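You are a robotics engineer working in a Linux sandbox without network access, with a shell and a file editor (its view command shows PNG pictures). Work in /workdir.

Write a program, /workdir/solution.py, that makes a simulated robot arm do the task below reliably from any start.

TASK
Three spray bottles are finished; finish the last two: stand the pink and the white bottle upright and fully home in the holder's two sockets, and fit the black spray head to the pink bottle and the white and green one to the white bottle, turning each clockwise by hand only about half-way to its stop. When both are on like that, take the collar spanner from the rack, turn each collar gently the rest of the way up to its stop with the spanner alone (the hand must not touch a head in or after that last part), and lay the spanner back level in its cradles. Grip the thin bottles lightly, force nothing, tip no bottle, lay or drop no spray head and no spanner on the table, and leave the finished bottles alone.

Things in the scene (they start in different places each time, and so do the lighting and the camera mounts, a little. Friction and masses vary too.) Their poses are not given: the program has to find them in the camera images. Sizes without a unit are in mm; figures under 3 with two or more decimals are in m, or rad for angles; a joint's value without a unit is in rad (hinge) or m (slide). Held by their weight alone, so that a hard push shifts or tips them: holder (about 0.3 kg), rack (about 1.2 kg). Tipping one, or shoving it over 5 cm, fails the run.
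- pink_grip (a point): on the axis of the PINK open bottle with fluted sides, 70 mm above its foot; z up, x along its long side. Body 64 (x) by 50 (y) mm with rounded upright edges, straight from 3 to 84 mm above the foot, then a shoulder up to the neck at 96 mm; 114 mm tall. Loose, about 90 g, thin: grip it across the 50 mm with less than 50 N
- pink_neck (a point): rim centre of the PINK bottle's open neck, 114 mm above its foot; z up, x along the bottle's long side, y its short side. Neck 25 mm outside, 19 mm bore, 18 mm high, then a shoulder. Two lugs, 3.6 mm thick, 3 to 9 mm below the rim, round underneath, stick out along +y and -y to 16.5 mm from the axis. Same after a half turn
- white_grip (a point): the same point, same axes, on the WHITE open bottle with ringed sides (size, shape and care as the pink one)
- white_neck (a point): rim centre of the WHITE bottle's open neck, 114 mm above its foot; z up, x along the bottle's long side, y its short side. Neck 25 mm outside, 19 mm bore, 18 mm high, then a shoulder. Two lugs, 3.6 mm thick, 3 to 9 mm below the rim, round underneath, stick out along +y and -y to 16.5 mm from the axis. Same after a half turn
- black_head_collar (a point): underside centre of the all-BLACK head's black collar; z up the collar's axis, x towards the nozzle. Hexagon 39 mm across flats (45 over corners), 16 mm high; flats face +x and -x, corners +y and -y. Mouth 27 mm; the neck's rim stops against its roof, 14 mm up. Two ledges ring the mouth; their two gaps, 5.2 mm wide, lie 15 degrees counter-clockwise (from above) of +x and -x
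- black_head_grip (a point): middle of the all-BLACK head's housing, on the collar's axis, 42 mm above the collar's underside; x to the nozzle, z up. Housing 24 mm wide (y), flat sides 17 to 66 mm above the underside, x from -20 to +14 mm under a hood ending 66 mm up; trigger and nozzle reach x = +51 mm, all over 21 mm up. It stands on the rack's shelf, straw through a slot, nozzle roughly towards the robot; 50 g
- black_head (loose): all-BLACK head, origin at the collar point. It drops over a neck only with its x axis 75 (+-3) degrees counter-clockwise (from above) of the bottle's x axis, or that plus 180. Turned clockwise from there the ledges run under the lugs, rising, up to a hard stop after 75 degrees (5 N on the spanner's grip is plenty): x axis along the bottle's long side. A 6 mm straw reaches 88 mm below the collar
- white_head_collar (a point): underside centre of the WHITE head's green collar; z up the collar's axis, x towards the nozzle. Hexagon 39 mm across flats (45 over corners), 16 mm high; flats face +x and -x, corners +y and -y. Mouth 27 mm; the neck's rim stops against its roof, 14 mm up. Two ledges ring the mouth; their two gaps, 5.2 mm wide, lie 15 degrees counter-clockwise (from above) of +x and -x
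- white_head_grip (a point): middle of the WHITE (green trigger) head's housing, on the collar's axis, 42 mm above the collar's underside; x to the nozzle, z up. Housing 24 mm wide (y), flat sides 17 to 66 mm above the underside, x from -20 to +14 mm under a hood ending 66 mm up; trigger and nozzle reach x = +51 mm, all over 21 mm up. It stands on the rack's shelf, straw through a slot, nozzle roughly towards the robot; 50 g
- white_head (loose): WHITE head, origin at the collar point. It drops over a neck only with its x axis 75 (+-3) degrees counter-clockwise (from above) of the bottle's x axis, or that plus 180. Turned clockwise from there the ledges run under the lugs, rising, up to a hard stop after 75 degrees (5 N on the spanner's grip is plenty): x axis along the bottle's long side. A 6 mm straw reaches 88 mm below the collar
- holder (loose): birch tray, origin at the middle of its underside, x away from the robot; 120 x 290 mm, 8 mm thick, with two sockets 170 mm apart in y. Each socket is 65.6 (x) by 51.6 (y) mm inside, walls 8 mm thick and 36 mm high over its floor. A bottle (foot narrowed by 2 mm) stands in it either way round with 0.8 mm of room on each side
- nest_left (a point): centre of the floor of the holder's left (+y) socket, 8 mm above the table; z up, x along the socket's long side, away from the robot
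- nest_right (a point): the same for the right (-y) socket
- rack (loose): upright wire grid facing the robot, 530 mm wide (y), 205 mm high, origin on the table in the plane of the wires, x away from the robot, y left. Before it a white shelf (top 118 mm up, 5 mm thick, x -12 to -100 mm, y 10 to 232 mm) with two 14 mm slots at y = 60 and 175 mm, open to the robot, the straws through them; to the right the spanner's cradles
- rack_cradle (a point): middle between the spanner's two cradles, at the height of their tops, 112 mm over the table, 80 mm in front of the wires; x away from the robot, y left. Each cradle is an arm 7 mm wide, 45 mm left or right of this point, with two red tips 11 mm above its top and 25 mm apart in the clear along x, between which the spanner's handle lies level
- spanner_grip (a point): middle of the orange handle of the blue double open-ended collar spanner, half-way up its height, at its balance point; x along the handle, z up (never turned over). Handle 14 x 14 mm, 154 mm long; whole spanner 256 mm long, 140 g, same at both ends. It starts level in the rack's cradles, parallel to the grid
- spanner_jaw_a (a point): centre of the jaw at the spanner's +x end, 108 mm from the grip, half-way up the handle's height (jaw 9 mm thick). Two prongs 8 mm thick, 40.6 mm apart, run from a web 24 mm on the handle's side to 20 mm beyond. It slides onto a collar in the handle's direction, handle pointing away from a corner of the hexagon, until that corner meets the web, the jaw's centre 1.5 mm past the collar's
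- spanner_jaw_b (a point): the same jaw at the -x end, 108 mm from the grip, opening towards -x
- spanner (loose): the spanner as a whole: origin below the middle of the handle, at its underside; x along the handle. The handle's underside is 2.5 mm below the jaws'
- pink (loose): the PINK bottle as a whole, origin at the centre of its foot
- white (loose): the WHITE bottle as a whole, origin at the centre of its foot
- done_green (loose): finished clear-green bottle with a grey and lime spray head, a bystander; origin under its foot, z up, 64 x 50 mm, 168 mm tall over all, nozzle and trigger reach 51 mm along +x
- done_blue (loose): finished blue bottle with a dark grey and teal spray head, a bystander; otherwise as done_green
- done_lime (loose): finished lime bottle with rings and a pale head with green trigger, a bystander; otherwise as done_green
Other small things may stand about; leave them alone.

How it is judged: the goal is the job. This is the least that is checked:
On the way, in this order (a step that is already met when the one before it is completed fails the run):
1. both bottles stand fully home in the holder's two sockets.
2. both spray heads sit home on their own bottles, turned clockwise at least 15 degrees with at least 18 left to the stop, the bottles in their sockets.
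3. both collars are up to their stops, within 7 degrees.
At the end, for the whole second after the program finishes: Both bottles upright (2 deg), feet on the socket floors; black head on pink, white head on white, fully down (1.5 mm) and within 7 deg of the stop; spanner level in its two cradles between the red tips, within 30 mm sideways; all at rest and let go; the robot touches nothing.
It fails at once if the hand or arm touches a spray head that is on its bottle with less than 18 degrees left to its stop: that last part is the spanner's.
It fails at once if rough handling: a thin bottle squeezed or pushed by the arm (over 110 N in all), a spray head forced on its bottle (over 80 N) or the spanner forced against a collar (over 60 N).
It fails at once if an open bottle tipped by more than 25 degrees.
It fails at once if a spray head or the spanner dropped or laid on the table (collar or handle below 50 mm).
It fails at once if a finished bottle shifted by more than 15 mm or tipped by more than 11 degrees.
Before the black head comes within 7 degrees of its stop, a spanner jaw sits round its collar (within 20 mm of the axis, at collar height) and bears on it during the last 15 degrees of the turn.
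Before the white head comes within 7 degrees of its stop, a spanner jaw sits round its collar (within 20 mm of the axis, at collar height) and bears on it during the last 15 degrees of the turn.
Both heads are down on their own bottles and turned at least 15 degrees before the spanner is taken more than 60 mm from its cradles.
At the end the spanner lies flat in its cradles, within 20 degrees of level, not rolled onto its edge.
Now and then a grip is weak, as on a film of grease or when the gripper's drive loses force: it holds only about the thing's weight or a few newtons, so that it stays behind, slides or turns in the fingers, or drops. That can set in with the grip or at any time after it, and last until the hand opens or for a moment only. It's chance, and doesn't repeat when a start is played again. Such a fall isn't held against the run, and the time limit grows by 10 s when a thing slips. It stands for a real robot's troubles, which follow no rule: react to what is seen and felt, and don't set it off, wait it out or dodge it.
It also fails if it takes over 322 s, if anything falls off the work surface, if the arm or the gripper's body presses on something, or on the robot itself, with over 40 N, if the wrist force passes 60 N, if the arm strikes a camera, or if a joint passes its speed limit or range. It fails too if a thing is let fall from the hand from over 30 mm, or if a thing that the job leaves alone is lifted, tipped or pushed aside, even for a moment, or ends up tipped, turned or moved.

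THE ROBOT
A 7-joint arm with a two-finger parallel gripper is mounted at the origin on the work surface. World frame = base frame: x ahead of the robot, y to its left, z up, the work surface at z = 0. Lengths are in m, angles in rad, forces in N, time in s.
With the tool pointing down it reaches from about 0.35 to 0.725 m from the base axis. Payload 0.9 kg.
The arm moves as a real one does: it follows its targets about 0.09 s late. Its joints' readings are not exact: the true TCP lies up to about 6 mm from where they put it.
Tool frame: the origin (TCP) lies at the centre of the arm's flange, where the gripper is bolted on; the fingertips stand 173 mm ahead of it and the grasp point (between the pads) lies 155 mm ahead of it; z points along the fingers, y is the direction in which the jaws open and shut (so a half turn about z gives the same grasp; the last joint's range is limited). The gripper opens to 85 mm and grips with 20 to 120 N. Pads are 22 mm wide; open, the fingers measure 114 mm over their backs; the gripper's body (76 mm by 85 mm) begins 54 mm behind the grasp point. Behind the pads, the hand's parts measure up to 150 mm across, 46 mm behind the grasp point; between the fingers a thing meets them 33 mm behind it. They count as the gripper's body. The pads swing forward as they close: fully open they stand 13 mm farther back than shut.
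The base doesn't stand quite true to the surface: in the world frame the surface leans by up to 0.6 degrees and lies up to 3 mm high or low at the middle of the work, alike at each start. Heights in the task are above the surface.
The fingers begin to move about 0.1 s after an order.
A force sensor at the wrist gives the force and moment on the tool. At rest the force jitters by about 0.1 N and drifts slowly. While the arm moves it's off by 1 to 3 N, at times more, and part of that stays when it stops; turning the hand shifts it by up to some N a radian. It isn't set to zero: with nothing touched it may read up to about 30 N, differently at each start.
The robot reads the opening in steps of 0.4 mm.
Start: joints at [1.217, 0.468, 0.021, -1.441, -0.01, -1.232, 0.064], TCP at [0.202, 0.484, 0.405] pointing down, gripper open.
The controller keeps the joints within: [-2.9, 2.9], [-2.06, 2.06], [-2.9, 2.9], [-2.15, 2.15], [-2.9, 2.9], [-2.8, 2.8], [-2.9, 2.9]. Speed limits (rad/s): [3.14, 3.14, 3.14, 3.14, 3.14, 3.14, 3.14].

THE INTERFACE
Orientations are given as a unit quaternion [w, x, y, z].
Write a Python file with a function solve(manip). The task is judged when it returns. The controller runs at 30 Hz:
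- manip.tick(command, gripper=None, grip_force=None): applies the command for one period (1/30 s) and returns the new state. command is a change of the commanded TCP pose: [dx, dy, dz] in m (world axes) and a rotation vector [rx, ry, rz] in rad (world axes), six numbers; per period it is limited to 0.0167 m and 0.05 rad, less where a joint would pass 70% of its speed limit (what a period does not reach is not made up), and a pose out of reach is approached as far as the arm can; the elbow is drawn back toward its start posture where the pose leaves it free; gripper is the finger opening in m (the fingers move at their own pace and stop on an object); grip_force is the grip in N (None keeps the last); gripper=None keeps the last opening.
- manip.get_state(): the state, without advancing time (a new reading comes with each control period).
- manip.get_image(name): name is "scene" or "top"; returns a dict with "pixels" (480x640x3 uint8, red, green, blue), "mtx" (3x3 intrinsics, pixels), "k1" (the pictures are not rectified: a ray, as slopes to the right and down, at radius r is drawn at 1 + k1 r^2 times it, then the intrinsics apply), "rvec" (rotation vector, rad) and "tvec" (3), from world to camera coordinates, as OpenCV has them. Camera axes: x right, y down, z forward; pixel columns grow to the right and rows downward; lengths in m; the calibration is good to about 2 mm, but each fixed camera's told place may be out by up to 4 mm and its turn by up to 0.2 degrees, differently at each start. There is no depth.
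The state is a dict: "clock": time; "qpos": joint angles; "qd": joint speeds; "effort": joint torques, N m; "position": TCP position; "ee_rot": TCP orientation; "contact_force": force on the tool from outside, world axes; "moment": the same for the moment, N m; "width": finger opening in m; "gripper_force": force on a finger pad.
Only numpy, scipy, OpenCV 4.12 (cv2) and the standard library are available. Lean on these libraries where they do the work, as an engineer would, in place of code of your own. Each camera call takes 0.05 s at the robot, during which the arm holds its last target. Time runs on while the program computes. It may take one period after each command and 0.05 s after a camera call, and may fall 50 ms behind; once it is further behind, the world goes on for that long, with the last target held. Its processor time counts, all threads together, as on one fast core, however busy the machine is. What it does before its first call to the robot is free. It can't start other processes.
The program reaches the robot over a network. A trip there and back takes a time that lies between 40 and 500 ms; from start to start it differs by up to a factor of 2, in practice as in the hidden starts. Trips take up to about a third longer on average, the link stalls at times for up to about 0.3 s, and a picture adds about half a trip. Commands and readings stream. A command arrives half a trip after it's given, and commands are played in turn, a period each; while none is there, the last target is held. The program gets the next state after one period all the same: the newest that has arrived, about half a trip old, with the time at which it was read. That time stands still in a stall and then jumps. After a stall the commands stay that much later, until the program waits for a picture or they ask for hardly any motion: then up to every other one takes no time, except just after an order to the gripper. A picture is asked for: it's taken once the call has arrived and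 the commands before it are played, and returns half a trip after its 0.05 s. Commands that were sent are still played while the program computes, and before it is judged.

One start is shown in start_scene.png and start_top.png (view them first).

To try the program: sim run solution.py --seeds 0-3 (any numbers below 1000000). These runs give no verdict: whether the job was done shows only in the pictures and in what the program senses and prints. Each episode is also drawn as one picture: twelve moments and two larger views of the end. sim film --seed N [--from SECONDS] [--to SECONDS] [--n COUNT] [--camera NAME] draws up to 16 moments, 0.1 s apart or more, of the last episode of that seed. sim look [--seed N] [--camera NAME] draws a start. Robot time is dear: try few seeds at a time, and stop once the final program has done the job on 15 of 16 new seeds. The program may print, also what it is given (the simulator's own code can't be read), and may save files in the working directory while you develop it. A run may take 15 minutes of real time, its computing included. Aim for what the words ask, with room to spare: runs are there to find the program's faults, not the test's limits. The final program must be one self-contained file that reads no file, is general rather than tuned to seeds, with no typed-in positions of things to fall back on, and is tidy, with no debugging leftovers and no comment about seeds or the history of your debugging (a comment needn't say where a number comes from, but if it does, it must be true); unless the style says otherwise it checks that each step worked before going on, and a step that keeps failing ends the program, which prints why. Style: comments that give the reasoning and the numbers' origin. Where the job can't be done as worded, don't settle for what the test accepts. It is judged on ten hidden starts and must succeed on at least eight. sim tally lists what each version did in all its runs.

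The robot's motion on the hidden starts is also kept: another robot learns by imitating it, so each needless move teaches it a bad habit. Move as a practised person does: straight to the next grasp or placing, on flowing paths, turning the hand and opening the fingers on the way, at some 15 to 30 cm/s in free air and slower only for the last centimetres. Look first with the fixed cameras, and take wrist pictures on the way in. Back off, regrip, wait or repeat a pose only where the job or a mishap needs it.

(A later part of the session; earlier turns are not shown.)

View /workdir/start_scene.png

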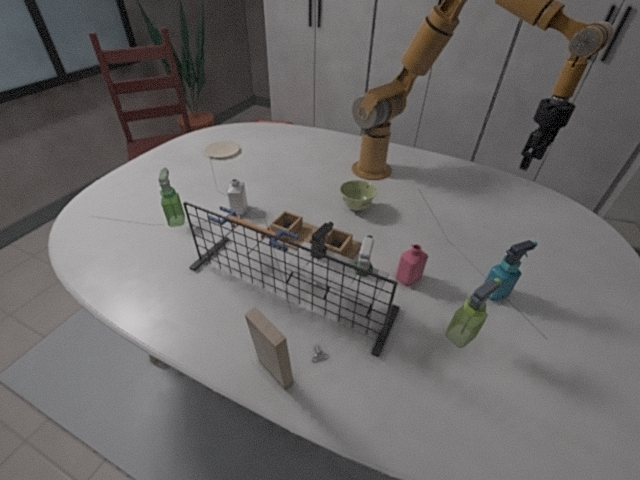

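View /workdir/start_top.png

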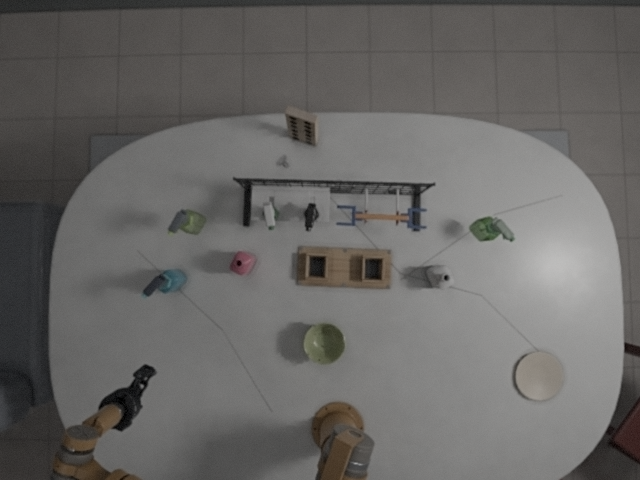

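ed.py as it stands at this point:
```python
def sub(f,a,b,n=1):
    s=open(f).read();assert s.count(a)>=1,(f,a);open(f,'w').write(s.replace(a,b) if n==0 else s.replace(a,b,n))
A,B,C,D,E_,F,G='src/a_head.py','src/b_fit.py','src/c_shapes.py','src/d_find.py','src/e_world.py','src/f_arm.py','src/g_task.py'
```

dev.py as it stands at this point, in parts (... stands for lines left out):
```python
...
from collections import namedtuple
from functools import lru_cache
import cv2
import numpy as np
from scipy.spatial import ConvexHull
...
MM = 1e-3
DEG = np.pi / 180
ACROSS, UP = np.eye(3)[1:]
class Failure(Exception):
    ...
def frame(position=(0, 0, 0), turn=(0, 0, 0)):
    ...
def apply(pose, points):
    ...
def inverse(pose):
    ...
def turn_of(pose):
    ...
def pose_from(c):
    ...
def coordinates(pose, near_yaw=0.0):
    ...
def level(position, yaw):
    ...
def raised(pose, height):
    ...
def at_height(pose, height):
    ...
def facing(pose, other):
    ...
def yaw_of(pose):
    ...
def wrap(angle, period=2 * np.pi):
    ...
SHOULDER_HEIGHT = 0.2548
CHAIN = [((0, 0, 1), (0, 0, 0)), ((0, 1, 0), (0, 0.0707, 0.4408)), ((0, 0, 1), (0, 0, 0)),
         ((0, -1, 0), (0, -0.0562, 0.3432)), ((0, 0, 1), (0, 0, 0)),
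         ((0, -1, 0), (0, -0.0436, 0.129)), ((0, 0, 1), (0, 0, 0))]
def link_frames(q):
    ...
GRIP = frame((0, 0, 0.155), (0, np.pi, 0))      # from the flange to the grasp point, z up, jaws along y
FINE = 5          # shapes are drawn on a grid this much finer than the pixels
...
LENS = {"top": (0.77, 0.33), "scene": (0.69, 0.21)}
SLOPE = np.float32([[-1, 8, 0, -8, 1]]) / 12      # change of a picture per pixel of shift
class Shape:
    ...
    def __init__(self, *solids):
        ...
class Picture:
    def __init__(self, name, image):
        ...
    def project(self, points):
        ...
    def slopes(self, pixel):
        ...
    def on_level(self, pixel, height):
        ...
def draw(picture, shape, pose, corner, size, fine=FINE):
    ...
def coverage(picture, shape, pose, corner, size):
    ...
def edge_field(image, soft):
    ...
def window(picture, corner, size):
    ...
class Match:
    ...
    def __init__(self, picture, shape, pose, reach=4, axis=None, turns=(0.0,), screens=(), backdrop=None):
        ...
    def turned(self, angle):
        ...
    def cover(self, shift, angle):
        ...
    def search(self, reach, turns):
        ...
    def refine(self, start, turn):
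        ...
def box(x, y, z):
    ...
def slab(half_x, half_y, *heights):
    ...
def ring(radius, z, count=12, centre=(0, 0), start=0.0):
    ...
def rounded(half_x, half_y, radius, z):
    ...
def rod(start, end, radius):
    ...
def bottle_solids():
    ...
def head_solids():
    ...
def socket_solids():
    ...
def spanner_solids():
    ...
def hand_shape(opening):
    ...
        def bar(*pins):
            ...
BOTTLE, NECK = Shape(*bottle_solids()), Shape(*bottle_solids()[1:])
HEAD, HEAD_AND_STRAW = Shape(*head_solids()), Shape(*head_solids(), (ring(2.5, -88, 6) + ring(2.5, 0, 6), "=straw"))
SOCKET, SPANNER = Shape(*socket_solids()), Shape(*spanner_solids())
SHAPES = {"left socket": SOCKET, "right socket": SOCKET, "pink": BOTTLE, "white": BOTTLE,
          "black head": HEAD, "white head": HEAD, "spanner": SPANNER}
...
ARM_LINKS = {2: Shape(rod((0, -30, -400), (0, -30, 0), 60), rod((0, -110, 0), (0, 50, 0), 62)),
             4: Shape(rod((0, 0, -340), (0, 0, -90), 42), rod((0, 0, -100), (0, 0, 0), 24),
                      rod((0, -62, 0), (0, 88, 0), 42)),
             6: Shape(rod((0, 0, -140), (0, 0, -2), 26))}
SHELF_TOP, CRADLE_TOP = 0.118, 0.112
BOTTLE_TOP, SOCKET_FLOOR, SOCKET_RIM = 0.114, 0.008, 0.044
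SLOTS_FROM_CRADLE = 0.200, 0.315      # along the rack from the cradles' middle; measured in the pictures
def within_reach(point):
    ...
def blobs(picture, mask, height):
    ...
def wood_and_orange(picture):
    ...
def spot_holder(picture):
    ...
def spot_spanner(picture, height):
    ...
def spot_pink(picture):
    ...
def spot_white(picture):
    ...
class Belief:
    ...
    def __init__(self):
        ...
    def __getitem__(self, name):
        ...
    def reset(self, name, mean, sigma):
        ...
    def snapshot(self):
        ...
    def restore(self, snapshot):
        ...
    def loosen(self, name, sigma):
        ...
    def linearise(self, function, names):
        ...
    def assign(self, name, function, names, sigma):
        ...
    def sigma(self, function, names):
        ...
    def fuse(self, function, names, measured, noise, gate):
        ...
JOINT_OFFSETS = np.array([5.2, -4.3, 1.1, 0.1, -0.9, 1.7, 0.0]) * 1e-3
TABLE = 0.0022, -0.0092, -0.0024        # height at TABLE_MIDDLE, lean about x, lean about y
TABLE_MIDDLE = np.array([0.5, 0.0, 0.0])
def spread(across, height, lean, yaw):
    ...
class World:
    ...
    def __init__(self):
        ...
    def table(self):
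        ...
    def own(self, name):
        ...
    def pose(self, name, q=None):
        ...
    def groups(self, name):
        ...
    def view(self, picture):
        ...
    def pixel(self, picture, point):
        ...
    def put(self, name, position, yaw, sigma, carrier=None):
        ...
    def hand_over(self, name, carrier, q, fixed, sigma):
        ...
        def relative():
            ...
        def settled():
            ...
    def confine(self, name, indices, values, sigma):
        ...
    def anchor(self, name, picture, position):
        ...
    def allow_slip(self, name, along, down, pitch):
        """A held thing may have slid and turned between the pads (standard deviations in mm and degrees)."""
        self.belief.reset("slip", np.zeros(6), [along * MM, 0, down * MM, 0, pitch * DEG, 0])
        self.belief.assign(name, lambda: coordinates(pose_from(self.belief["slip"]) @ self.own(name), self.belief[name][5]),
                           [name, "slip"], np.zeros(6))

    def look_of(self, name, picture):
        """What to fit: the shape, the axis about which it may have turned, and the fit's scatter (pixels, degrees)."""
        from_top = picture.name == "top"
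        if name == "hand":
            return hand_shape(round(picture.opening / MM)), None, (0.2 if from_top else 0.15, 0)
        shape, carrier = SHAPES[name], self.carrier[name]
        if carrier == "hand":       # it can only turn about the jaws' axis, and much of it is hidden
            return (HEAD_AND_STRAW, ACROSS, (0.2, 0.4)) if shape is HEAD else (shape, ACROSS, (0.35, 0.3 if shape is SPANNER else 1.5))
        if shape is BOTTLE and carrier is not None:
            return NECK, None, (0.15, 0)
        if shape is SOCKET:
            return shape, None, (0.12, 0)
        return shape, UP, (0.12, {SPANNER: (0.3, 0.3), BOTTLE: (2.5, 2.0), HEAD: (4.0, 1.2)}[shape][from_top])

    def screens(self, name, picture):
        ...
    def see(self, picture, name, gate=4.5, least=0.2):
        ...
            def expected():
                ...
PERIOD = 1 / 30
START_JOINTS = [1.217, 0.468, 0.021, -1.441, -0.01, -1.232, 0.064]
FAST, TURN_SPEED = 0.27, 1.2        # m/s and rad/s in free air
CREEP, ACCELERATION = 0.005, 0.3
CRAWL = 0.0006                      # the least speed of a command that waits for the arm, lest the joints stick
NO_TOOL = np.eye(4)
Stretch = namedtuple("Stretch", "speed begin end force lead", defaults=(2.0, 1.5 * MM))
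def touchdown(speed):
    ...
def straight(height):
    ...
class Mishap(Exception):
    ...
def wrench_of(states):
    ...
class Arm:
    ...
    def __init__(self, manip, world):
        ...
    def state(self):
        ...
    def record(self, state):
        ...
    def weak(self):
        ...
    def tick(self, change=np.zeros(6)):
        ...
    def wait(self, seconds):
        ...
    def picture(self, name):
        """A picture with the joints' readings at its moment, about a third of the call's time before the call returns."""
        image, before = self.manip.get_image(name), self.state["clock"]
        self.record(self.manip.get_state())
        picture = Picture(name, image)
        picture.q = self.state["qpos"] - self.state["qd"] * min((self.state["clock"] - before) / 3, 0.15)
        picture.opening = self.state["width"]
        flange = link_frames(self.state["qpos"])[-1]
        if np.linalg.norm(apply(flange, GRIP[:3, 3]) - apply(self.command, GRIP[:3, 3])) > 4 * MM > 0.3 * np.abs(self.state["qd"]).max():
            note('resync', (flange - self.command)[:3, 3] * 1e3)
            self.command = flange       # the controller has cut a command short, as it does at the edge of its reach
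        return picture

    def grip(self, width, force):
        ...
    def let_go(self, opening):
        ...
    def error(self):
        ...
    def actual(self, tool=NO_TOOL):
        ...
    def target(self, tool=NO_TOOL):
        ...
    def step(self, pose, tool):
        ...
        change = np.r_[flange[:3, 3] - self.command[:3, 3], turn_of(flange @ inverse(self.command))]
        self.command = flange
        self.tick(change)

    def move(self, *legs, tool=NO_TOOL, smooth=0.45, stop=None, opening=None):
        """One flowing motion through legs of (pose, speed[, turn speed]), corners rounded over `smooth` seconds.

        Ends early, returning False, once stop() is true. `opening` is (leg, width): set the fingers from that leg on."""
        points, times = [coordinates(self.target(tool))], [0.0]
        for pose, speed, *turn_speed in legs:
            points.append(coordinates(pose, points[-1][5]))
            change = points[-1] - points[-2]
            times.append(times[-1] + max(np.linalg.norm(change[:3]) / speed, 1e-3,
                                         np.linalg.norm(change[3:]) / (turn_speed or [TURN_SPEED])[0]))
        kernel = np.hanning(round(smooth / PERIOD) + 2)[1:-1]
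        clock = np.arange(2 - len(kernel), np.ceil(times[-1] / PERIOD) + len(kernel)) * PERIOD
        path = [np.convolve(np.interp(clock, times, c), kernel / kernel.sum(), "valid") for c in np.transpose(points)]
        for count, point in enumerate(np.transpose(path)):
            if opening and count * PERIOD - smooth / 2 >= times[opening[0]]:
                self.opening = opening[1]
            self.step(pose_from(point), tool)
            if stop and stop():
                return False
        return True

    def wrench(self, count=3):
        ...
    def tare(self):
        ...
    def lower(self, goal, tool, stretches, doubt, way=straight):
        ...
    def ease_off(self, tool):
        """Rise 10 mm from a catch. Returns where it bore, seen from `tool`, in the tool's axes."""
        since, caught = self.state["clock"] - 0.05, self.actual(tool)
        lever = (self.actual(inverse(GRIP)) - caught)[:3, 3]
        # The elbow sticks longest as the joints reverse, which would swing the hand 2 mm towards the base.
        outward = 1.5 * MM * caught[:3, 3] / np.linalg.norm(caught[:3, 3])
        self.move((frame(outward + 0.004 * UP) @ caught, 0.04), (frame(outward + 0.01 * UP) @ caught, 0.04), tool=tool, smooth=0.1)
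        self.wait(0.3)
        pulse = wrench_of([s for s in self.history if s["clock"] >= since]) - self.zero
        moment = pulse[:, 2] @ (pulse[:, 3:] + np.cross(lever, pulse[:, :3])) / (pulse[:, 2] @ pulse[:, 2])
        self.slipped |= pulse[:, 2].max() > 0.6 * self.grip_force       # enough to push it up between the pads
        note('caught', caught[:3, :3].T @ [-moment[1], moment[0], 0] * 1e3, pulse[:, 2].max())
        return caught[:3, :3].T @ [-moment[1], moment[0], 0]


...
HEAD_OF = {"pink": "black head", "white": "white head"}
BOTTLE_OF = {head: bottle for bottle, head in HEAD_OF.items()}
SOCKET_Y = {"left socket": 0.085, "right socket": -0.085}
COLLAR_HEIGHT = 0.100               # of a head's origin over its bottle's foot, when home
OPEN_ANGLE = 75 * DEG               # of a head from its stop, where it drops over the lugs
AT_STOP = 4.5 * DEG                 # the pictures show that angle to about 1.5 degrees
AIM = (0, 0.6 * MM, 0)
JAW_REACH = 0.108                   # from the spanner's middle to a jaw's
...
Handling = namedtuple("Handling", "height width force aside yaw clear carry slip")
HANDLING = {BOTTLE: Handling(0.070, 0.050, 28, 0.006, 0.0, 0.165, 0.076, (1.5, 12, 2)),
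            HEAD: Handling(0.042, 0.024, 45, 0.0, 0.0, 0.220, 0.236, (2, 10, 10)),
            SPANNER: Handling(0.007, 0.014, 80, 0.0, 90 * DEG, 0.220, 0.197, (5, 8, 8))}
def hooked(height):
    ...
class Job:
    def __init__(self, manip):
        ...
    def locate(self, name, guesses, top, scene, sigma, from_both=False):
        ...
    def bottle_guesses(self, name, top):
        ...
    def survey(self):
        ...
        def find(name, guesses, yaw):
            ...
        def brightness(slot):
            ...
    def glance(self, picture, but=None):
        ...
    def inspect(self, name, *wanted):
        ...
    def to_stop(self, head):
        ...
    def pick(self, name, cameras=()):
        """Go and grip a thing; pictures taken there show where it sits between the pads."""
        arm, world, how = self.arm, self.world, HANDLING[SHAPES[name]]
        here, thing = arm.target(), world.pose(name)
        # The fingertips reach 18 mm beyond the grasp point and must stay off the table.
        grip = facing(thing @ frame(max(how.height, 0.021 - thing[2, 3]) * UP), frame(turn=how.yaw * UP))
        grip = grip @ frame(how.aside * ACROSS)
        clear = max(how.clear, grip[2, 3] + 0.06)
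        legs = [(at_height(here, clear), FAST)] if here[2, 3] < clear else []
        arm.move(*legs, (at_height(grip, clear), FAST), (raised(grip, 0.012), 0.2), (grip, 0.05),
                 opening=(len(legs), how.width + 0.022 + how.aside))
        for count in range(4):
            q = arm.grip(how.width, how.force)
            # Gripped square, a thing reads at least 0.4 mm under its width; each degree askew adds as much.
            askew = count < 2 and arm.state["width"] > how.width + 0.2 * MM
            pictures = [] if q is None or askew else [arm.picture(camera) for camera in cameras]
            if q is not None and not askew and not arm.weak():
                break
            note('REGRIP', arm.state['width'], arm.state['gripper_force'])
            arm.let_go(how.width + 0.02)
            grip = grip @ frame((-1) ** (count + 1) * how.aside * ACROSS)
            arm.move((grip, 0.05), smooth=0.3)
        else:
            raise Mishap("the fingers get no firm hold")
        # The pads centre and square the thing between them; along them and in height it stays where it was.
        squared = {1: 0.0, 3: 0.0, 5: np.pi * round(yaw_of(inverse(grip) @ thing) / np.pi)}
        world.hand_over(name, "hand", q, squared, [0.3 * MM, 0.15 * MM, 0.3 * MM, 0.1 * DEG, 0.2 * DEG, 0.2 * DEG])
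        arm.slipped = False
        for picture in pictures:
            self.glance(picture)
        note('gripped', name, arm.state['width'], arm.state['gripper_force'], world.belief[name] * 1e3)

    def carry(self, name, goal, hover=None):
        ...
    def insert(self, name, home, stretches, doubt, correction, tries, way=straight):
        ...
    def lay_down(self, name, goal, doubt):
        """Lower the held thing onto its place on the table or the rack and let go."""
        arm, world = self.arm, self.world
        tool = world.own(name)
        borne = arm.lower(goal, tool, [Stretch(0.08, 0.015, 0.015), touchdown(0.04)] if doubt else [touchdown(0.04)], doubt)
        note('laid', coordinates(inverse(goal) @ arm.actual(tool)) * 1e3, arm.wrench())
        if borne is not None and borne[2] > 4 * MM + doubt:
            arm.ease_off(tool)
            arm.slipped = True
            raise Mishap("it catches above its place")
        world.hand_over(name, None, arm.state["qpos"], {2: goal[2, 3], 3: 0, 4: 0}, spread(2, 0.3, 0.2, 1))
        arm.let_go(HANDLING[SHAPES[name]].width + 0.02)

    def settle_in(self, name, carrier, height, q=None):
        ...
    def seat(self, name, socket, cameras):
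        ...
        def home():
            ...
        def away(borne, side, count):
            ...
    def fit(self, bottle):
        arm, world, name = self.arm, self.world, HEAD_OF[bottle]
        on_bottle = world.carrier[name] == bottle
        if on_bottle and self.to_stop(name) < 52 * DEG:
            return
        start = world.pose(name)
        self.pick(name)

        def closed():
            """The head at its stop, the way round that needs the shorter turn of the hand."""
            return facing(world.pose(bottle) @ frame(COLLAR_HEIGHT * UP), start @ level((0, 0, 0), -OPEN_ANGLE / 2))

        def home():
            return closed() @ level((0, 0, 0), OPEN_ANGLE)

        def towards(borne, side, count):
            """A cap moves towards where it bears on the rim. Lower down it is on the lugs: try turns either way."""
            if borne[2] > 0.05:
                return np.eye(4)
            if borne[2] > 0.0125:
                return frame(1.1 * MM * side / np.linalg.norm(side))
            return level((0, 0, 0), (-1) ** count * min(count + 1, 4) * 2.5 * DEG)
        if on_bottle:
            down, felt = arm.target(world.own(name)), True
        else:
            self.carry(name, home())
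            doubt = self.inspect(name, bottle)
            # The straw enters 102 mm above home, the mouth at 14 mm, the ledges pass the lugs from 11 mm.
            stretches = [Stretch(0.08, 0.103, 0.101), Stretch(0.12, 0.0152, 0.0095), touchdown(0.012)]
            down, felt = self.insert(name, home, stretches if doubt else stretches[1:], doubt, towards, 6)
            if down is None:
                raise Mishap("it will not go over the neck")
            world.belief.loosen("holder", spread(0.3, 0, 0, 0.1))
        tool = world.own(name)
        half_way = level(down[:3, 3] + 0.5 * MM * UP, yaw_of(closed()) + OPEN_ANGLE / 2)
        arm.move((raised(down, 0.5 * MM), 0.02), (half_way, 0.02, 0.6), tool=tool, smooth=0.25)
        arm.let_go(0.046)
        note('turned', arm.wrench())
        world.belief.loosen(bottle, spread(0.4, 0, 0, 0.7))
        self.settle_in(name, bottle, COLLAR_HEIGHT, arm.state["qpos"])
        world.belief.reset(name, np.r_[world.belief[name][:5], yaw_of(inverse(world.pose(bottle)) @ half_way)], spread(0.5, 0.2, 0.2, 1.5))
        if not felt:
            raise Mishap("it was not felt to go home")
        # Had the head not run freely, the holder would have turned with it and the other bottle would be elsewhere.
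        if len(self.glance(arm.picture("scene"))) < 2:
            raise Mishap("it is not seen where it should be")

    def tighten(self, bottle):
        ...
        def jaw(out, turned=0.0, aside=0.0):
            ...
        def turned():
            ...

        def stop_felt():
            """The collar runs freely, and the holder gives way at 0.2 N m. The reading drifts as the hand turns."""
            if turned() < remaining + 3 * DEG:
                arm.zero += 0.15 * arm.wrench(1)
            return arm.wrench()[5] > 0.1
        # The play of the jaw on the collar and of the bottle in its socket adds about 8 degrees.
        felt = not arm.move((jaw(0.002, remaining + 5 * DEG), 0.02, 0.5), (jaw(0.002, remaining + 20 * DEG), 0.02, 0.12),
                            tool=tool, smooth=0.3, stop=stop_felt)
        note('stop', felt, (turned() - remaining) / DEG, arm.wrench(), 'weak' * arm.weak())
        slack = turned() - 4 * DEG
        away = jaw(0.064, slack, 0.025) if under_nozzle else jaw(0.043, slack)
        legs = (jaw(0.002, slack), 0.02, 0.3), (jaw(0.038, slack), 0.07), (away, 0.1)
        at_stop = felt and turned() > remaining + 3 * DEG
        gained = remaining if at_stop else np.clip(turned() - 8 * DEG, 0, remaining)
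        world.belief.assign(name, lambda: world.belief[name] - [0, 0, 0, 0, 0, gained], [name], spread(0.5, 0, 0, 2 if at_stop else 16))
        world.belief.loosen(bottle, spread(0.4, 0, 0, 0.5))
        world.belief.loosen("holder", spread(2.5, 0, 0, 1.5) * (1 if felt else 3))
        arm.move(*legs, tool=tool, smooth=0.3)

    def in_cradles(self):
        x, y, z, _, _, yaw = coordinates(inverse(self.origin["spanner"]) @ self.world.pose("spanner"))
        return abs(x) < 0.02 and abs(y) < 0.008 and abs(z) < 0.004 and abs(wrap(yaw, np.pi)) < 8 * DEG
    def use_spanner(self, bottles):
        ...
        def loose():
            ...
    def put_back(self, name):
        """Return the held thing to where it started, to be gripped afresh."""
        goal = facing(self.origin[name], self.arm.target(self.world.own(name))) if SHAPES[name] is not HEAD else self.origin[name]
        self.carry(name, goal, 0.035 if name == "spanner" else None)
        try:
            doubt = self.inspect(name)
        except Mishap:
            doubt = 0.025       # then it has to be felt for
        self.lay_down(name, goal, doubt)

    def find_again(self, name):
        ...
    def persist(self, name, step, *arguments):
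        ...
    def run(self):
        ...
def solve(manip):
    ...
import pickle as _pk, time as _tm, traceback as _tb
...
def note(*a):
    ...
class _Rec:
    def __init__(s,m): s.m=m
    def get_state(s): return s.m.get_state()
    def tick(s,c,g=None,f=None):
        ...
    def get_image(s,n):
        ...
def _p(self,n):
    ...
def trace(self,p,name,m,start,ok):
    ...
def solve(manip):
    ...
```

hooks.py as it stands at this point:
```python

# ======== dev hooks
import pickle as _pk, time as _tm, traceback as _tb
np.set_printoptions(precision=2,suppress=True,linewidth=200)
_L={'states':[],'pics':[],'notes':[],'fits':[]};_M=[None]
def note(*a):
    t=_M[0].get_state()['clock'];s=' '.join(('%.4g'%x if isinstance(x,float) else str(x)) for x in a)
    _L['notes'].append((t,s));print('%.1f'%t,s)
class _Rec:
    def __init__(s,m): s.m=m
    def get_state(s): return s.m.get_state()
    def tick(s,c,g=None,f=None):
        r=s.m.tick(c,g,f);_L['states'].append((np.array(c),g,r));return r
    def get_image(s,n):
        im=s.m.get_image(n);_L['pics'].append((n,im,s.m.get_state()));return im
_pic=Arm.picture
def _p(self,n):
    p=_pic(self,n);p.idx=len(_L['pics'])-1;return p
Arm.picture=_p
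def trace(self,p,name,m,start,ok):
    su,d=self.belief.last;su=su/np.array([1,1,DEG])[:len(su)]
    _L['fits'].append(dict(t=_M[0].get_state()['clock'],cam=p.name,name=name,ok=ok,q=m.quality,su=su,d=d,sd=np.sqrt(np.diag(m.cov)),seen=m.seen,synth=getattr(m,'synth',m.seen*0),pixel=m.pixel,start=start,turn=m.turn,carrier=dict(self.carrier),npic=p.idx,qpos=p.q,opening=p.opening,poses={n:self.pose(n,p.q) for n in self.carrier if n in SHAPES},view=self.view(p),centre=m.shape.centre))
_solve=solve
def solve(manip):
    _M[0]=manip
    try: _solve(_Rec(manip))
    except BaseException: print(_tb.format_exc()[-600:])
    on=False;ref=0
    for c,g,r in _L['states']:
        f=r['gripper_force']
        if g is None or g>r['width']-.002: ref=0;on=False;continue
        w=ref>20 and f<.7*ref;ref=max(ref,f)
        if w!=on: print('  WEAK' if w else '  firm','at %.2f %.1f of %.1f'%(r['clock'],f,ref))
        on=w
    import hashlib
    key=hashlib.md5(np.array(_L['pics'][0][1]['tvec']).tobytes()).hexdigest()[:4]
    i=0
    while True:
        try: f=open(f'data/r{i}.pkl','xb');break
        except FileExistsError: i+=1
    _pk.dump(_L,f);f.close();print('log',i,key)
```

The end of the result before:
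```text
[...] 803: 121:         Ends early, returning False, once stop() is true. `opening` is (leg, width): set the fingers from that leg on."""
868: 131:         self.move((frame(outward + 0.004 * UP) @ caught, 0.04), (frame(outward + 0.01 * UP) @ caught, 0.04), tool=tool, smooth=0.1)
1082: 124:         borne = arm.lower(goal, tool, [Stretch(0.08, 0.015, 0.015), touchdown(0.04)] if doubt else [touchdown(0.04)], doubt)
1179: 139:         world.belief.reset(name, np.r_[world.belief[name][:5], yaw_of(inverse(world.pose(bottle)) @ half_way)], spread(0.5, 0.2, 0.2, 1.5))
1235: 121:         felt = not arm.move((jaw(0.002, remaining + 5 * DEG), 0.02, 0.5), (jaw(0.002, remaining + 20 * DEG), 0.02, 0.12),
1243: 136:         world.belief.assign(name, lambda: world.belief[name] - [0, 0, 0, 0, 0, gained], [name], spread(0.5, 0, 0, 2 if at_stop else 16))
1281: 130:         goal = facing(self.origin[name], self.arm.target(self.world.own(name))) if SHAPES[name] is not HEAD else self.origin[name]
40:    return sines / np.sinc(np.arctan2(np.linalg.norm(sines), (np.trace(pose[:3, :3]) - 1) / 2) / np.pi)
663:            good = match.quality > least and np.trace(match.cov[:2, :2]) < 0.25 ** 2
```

```bash
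cd /workdir && export OMP_NUM_THREADS=1 && python3 - <<'E'
from ed import *
sub(E_,'''        self.belief.assign(name, lambda: coordinates(pose_from(self.belief["slip"]) @ self.own(name), self.belief[name][5]),
                           [name, "slip"], np.zeros(6))''','''        self.belief.assign(name, lambda: coordinates(self.own("slip") @ self.own(name), self.belief[name][5]),
                           [name, "slip"], np.zeros(6))''')
sub(E_,'''            return (HEAD_AND_STRAW, ACROSS, (0.2, 0.4)) if shape is HEAD else (shape, ACROSS, (0.35, 0.3 if shape is SPANNER else 1.5))''',
'''            scatter = {SPANNER: (0.35, 0.3), BOTTLE: (0.35, 1.5), HEAD: (0.2, 0.4)}[shape]
            return HEAD_AND_STRAW if shape is HEAD else shape, ACROSS, scatter''')
sub(F,"A picture with the joints' readings at its moment, about a third of the call's time before the call returns.","A picture with the joints' readings at its moment: about a third of the call's time before it returns.")
sub(F,'''        if np.linalg.norm(apply(flange, GRIP[:3, 3]) - apply(self.command, GRIP[:3, 3])) > 4 * MM > 0.3 * np.abs(self.state["qd"]).max():
''','''        at_rest = np.abs(self.state["qd"]).max() < 0.013
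        if at_rest and np.linalg.norm(apply(flange - self.command, GRIP[:3, 3])) > 4 * MM:
''')
sub(F,"Ends early, returning False, once stop() is true. `opening` is (leg, width): set the fingers from that leg on.","Ends early, returning False, once stop() is true. `opening` (leg, width) sets the fingers from that leg on.")
sub(F,'''        outward = 1.5 * MM * caught[:3, 3] / np.linalg.norm(caught[:3, 3])
        self.move((frame(outward + 0.004 * UP) @ caught, 0.04), (frame(outward + 0.01 * UP) @ caught, 0.04), tool=tool, smooth=0.1)''',
'''        outward = frame(1.5 * MM * caught[:3, 3] / np.linalg.norm(caught[:3, 3])) @ caught
        self.move((raised(outward, 0.004), 0.04), (raised(outward, 0.01), 0.04), tool=tool, smooth=0.1)''')
sub(G,'''        borne = arm.lower(goal, tool, [Stretch(0.08, 0.015, 0.015), touchdown(0.04)] if doubt else [touchdown(0.04)], doubt)''',
'''        stretches = [Stretch(0.08, 0.015, 0.015), touchdown(0.04)]      # the spanner passes the cradles' tips first
        borne = arm.lower(goal, tool, stretches if doubt else stretches[1:], doubt)''')
sub(G,'''        world.belief.reset(name, np.r_[world.belief[name][:5], yaw_of(inverse(world.pose(bottle)) @ half_way)], spread(0.5, 0.2, 0.2, 1.5))''',
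'''        angle = yaw_of(inverse(world.pose(bottle)) @ half_way)
        world.belief.reset(name, np.r_[world.belief[name][:5], angle], spread(0.5, 0.2, 0.2, 1.5))''')
sub(G,'''        felt = not arm.move((jaw(0.002, remaining + 5 * DEG), 0.02, 0.5), (jaw(0.002, remaining + 20 * DEG), 0.02, 0.12),
                            tool=tool, smooth=0.3, stop=stop_felt)''','''        legs = (jaw(0.002, remaining + 5 * DEG), 0.02, 0.5), (jaw(0.002, remaining + 20 * DEG), 0.02, 0.12)
        felt = not arm.move(*legs, tool=tool, smooth=0.3, stop=stop_felt)''')
sub(G,'''[name], spread(0.5, 0, 0, 2 if at_stop else 16))''','''[name],
                            spread(0.5, 0, 0, 2 if at_stop else 16))''')
sub(G,'''        goal = facing(self.origin[name], self.arm.target(self.world.own(name))) if SHAPES[name] is not HEAD else self.origin[name]
''','''        goal = self.origin[name]
        if SHAPES[name] is not HEAD:
            goal = facing(goal, self.arm.target(self.world.own(name)))
''')
sub(G,"a thing reads at least 0.4 mm under its width; each degree askew adds as much.","a thing reads at least 0.4 mm under its width; 2 degrees askew add about 0.8 mm.")
E
cat > hooks.py <<'E'

# ======== dev hooks
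import pickle as _pk, traceback as _tb
_L={'states':[],'pics':[],'notes':[],'fits':[]}
class _Rec:
    def __init__(s,m): s.m=m
    def get_state(s): return s.m.get_state()
    def tick(s,c,g=None,f=None):
        r=s.m.tick(c,g,f);_L['states'].append((np.array(c),g,r));return r
    def get_image(s,n):
        im=s.m.get_image(n);_L['pics'].append((n,im,s.m.get_state()));return im
def note(*a): print(*a)
_solve=solve
def solve(manip):
    try: _solve(_Rec(manip))
    except BaseException: print(_tb.format_exc()[-600:])
    on=False;ref=0
    for c,g,r in _L['states']:
        f=r['gripper_force']
        if g is None or g>r['width']-.002: ref=0;on=False;continue
        w=ref>20 and f<.7*ref;ref=max(ref,f)
        if w!=on: print('  WEAK' if w else '  firm','at %.2f %.1f of %.1f'%(r['clock'],f,ref))
        on=w
    i=0
    while True:
        try: f=open(f'data/r{i}.pkl','xb');break
        except FileExistsError: i+=1
    _pk.dump(_L,f);f.close();print('log',i)
E
cat > build.sh <<'E'
cat src/[a-g]_*.py > solution.py
cat solution.py hooks.py > dev.py
E
sh build.sh; awk 'length>120' solution.py; python3 -m pyflakes solution.py 2>&1 | head; python3 -c "import solution"; tail -c 200 solution.py | cat -A | tail -4; sed -n '/^# -* the job/,$p' solution.py | head -220
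```

```text
    try:$
        Job(manip).run()$
    except Failure as failure:$
        print("stopped:", failure)$
# ---------------------------------------------------------------- the job

HEAD_OF = {"pink": "black head", "white": "white head"}
BOTTLE_OF = {head: bottle for bottle, head in HEAD_OF.items()}
SOCKET_Y = {"left socket": 0.085, "right socket": -0.085}
COLLAR_HEIGHT = 0.100               # of a head's origin over its bottle's foot, when home
OPEN_ANGLE = 75 * DEG               # of a head from its stop, where it drops over the lugs
AT_STOP = 4.5 * DEG                 # the pictures show that angle to about 1.5 degrees
AIM = (0, 0.3 * MM, 0)              # where a socket is felt to be, from where the pictures put it
JAW_REACH = 0.108                   # from the spanner's middle to a jaw's

# height, width, force: where and how each kind of thing is gripped.
# aside: friction locks a wide thing askew if both pads meet it at once; met by one pad first, it is pushed square.
# yaw: of the two ways round, the hand takes the one nearer to this; the last joint then stays within its range.
# clear: height of the grasp point at which the open fingers pass over it and its neighbours.
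# carry: height of its origin on the way: some 25 mm to spare, should it slide down in the fingers.
# slip: how far it tends to go in a weak grip: along the pads and down (mm), and in pitch (degrees).
Handling = namedtuple("Handling", "height width force aside yaw clear carry slip")
HANDLING = {BOTTLE: Handling(0.070, 0.050, 28, 0.006, 0.0, 0.165, 0.076, (1.5, 12, 2)),
            HEAD: Handling(0.042, 0.024, 45, 0.0, 0.0, 0.220, 0.236, (2, 10, 10)),
            SPANNER: Handling(0.007, 0.014, 80, 0.0, 90 * DEG, 0.220, 0.197, (5, 8, 8))}


def hooked(height):
    """A bottle's way into its socket, as pose coordinates at each height.

    The full body begins with a flat step 4 mm above the foot, which catches on the rim unless it is within 0.8 mm,
    and along x the pictures can be out by 2.5 mm. So the bottle leans 8 degrees and its near edge goes in first,
    at 36.5 mm, well clear of the wall. It is drawn back against that wall (the holder yields to under 1 N), which
    lets the far edge pass, the foot's at 31.8 mm and the body's at 27.5 mm. Then it is stood upright."""
    along = np.interp(height / MM, [27.0, 32.0, 36.0], [-1.7, -1.0, 2.8]) * MM
    lean = np.interp(height / MM, [6, 26.5], [0, 8]) * DEG
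    return np.array([along, 0, 0, 0, -lean, 0])


class Job:
    def __init__(self, manip):
        self.world = World()
        self.arm = Arm(manip, self.world)
        self.origin = {}

    # ------------------------------------------------------------ looking

    def locate(self, name, guesses, top, scene, sigma, from_both=False):
        """Take the (position, yaw) guess from which the thing's shape fits the two pictures best.

        For a bottle it is the first that fits at all, as the other bottles have the same shape."""
        world, fits = self.world, []
        before = world.belief.snapshot()
        for position, yaw in guesses:
            world.put(name, position, yaw, sigma)
            if name in HEAD_OF:         # or the fit may take a bottle's shadow for its side
                world.anchor(name, top, position)
            above, aside = world.see(top, name, least=0.05), world.see(scene, name)
            if above > 0 and above + aside > 0.25 and (aside > 0.25 or not from_both):
                fits.append((above + aside, world.belief.snapshot()))
            world.belief.restore(before)
            if fits and name in HEAD_OF:
                break
        if fits:
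            world.belief.restore(max(fits, key=lambda fit: fit[0])[1])
        return bool(fits)

    def bottle_guesses(self, name, top):
        """The rack's wires and slots look like bores, so only what is in front of the rack counts."""
        rack = inverse(self.origin["spanner"])
        spots = spot_pink(top) if name == "pink" else spot_white(top)
        return [spot for spot in spots if apply(rack, spot[0])[1] > 0.06][:2]

    def survey(self):
        arm, world = self.arm, self.world
        top, scene = arm.picture("top"), arm.picture("scene")
        world.backdrop = scene

        def find(name, guesses, yaw):
            if not self.locate(name, guesses, top, scene, spread(8, 0.2, 0.1, yaw)):
                raise Failure(f"{name}: it is not to be seen")
            self.origin[name] = world.pose(name)
        holder = spot_holder(top)
        if not holder:
            raise Failure("the holder is not to be seen")
        world.put("holder", *holder[0], spread(6, 0.2, 0.1, 2))
        for name, y in SOCKET_Y.items():
            world.put(name, (0, y, SOCKET_FLOOR), 0.0, np.zeros(6), "holder")
            if not world.see(top, name):
                raise Failure(f"the holder's {name} is not to be seen")
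        find("spanner", spot_spanner(top, CRADLE_TOP), 1.5)
        cradle = self.origin["spanner"]

        def brightness(slot):
            hood = world.pixel(top, slot + (-0.01, 0, 0.066))
            return window(top, hood.astype(int) - 2, np.array([5, 5])).mean()
        slots = [apply(cradle, (along, 0, SHELF_TOP - CRADLE_TOP)) for along in SLOTS_FROM_CRADLE]
        for name, slot in zip(("black head", "white head"), sorted(slots, key=brightness)):
            find(name, [(slot, yaw_of(cradle) + np.pi / 2)], 12)
        for name in HEAD_OF:
            find(name, self.bottle_guesses(name, top), 35)
        self.glance(scene)
        world.see(top, "hand")
        self.origin = {name: world.pose(name) for name in self.origin}

    def glance(self, picture, but=None):
        """Update the hand and what shows of the holder: its empty sockets, open necks and fitted heads."""
        world = self.world
        world.see(picture, "hand")
        covered = {but, *world.carrier.values()}
        showing = [name for name in SHAPES if "holder" in world.groups(name) and name not in covered]
        # A socket that is mostly hidden by the rack can fit in the wrong place, though only poorly.
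        return {name for name in showing if world.see(picture, name, least=0.4 if name in SOCKET_Y else 0.2)}

    def inspect(self, name, *wanted):
        """Look how the held thing sits in the fingers and where the wanted things are.

        Returns how far out the held thing's height may be: zero if everything was seen where it was expected."""
        arm, world = self.arm, self.world
        arm.wait(0.2)
        firm, scene = not arm.weak(), arm.picture("scene")
        if firm and arm.weak():     # the grip gave way just now
            arm.wait(0.4)
            scene = arm.picture("scene")
        seen = self.glance(scene)
        if name == "spanner" or not seen.issuperset(wanted):        # a head's turn shows best from above
            seen |= self.glance(arm.picture("top"))
        if not arm.slipped and world.see(scene, name, 4):
            return 0.0 if seen.issuperset(wanted) else 0.5 * MM
        shape, before = SHAPES[name], world.belief.snapshot()
        points = apply(world.own(name), shape.points)
        for scale in (1, 2):
            world.allow_slip(name, *np.multiply(HANDLING[shape].slip, scale))
            if world.see(scene, name):
                break
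        else:
            world.belief.restore(before)
            raise Mishap("it is not seen in the fingers")
        slip = np.linalg.norm(apply(world.own(name), shape.points) - points, axis=1).max()
        if slip < 2.5 * MM:         # no more than the fit's own error
            world.belief.restore(before)
        else:
            arm.report(f"{name}: it has shifted by {slip / MM:.0f} mm in the fingers")
        arm.slipped = False
        return 2.5 * MM

    def to_stop(self, head):
        """Angle that a fitted head has left to turn."""
        return wrap(self.world.belief[head][5] - OPEN_ANGLE / 2, np.pi) + OPEN_ANGLE / 2

    # ------------------------------------------------------------ handling

    def pick(self, name, cameras=()):
        """Go and grip a thing; pictures taken there show where it sits between the pads."""
        arm, world, how = self.arm, self.world, HANDLING[SHAPES[name]]
        here, thing = arm.target(), world.pose(name)
        # The fingertips reach 18 mm beyond the grasp point and must stay off the table.
        grip = facing(thing @ frame(max(how.height, 0.021 - thing[2, 3]) * UP), frame(turn=how.yaw * UP))
        grip = grip @ frame(how.aside * ACROSS)
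        clear = max(how.clear, grip[2, 3] + 0.06)
        legs = [(at_height(here, clear), FAST)] if here[2, 3] < clear else []
        arm.move(*legs, (at_height(grip, clear), FAST), (raised(grip, 0.012), 0.2), (grip, 0.05),
                 opening=(len(legs), how.width + 0.022 + how.aside))
        for count in range(4):
            q = arm.grip(how.width, how.force)
            # Gripped square, a thing reads at least 0.4 mm under its width; 2 degrees askew add about 0.8 mm.
            askew = count < 2 and arm.state["width"] > how.width + 0.2 * MM
            pictures = [] if q is None or askew else [arm.picture(camera) for camera in cameras]
            if q is not None and not askew and not arm.weak():
                break
            arm.report(f"{name}: the grip is {'askew' if askew else 'weak'}")
            arm.let_go(how.width + 0.02)
            grip = grip @ frame((-1) ** (count + 1) * how.aside * ACROSS)
            arm.move((grip, 0.05), smooth=0.3)
        else:
            raise Mishap("the fingers get no firm hold")
        # The pads centre and square the thing between them; along them and in height it stays where it was.
        squared = {1: 0.0, 3: 0.0, 5: np.pi * round(yaw_of(inverse(grip) @ thing) / np.pi)}
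        world.hand_over(name, "hand", q, squared, [0.3 * MM, 0.15 * MM, 0.3 * MM, 0.1 * DEG, 0.2 * DEG, 0.2 * DEG])
        arm.slipped = False
        for picture in pictures:
            self.glance(picture)

    def carry(self, name, goal, hover=None):
        """Lift the held thing straight up, take it over the goal and, if asked, down to a height above it."""
        arm, tool, height = self.arm, self.world.own(name), HANDLING[SHAPES[name]].carry
        legs = [(at_height(arm.target(tool), height), 0.2), (at_height(goal, height), FAST)]
        arm.move(*legs, *([] if hover is None else [(raised(goal, hover), 0.15)]), tool=tool)

    def insert(self, name, home, stretches, doubt, correction, tries, way=straight):
        """Lower the held thing to home(). Where it catches, ease off, move as correction() says, and go on.

        Returns the pose it came to (None if it kept catching) and whether it was felt to arrive."""
        arm, offset = self.arm, np.eye(4)
        for count in range(tries):
            tool, goal = self.world.own(name), home() @ offset
            borne = arm.lower(goal, tool, stretches, doubt, way)
            if borne is None or borne[2] < 3 * MM + doubt:
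                return at_height(goal, arm.actual(tool)[2, 3]), borne is not None
            offset = offset @ correction(borne, arm.ease_off(tool), count)
            arm.report(f"{name}: it caught {borne[2] / MM:.0f} mm above home")
            self.world.belief.loosen("holder", spread(0.5, 0, 0, 0.3))
            arm.slipped |= borne[2] > 0.05
            doubt = self.inspect(name) if arm.slipped else max(doubt, 0.7 * MM)
        return None, False

    def lay_down(self, name, goal, doubt):
        """Lower the held thing onto its place on the table or the rack and let go."""
        arm, world = self.arm, self.world
        tool = world.own(name)
        stretches = [Stretch(0.08, 0.015, 0.015), touchdown(0.04)]      # the spanner passes the cradles' tips first
        borne = arm.lower(goal, tool, stretches if doubt else stretches[1:], doubt)
        if borne is not None and borne[2] > 4 * MM + doubt:
            arm.ease_off(tool)
            arm.slipped = True
            raise Mishap("it catches above its place")
        world.hand_over(name, None, arm.state["qpos"], {2: goal[2, 3], 3: 0, 4: 0}, spread(2, 0.3, 0.2, 1))
        arm.let_go(HANDLING[SHAPES[name]].width + 0.02)

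    def settle_in(self, name, carrier, height, q=None):
        """A bottle stands in its socket, or a head on its bottle, with 0.8 to 1 mm of room."""
        world = self.world
        world.hand_over(name, carrier, q, {2: height, 3: 0, 4: 0}, spread(0.3, 0.15, 0.15, 0.4))
        world.confine(name, [0, 1], [0, 0], [0.5 * MM] * 2)
```

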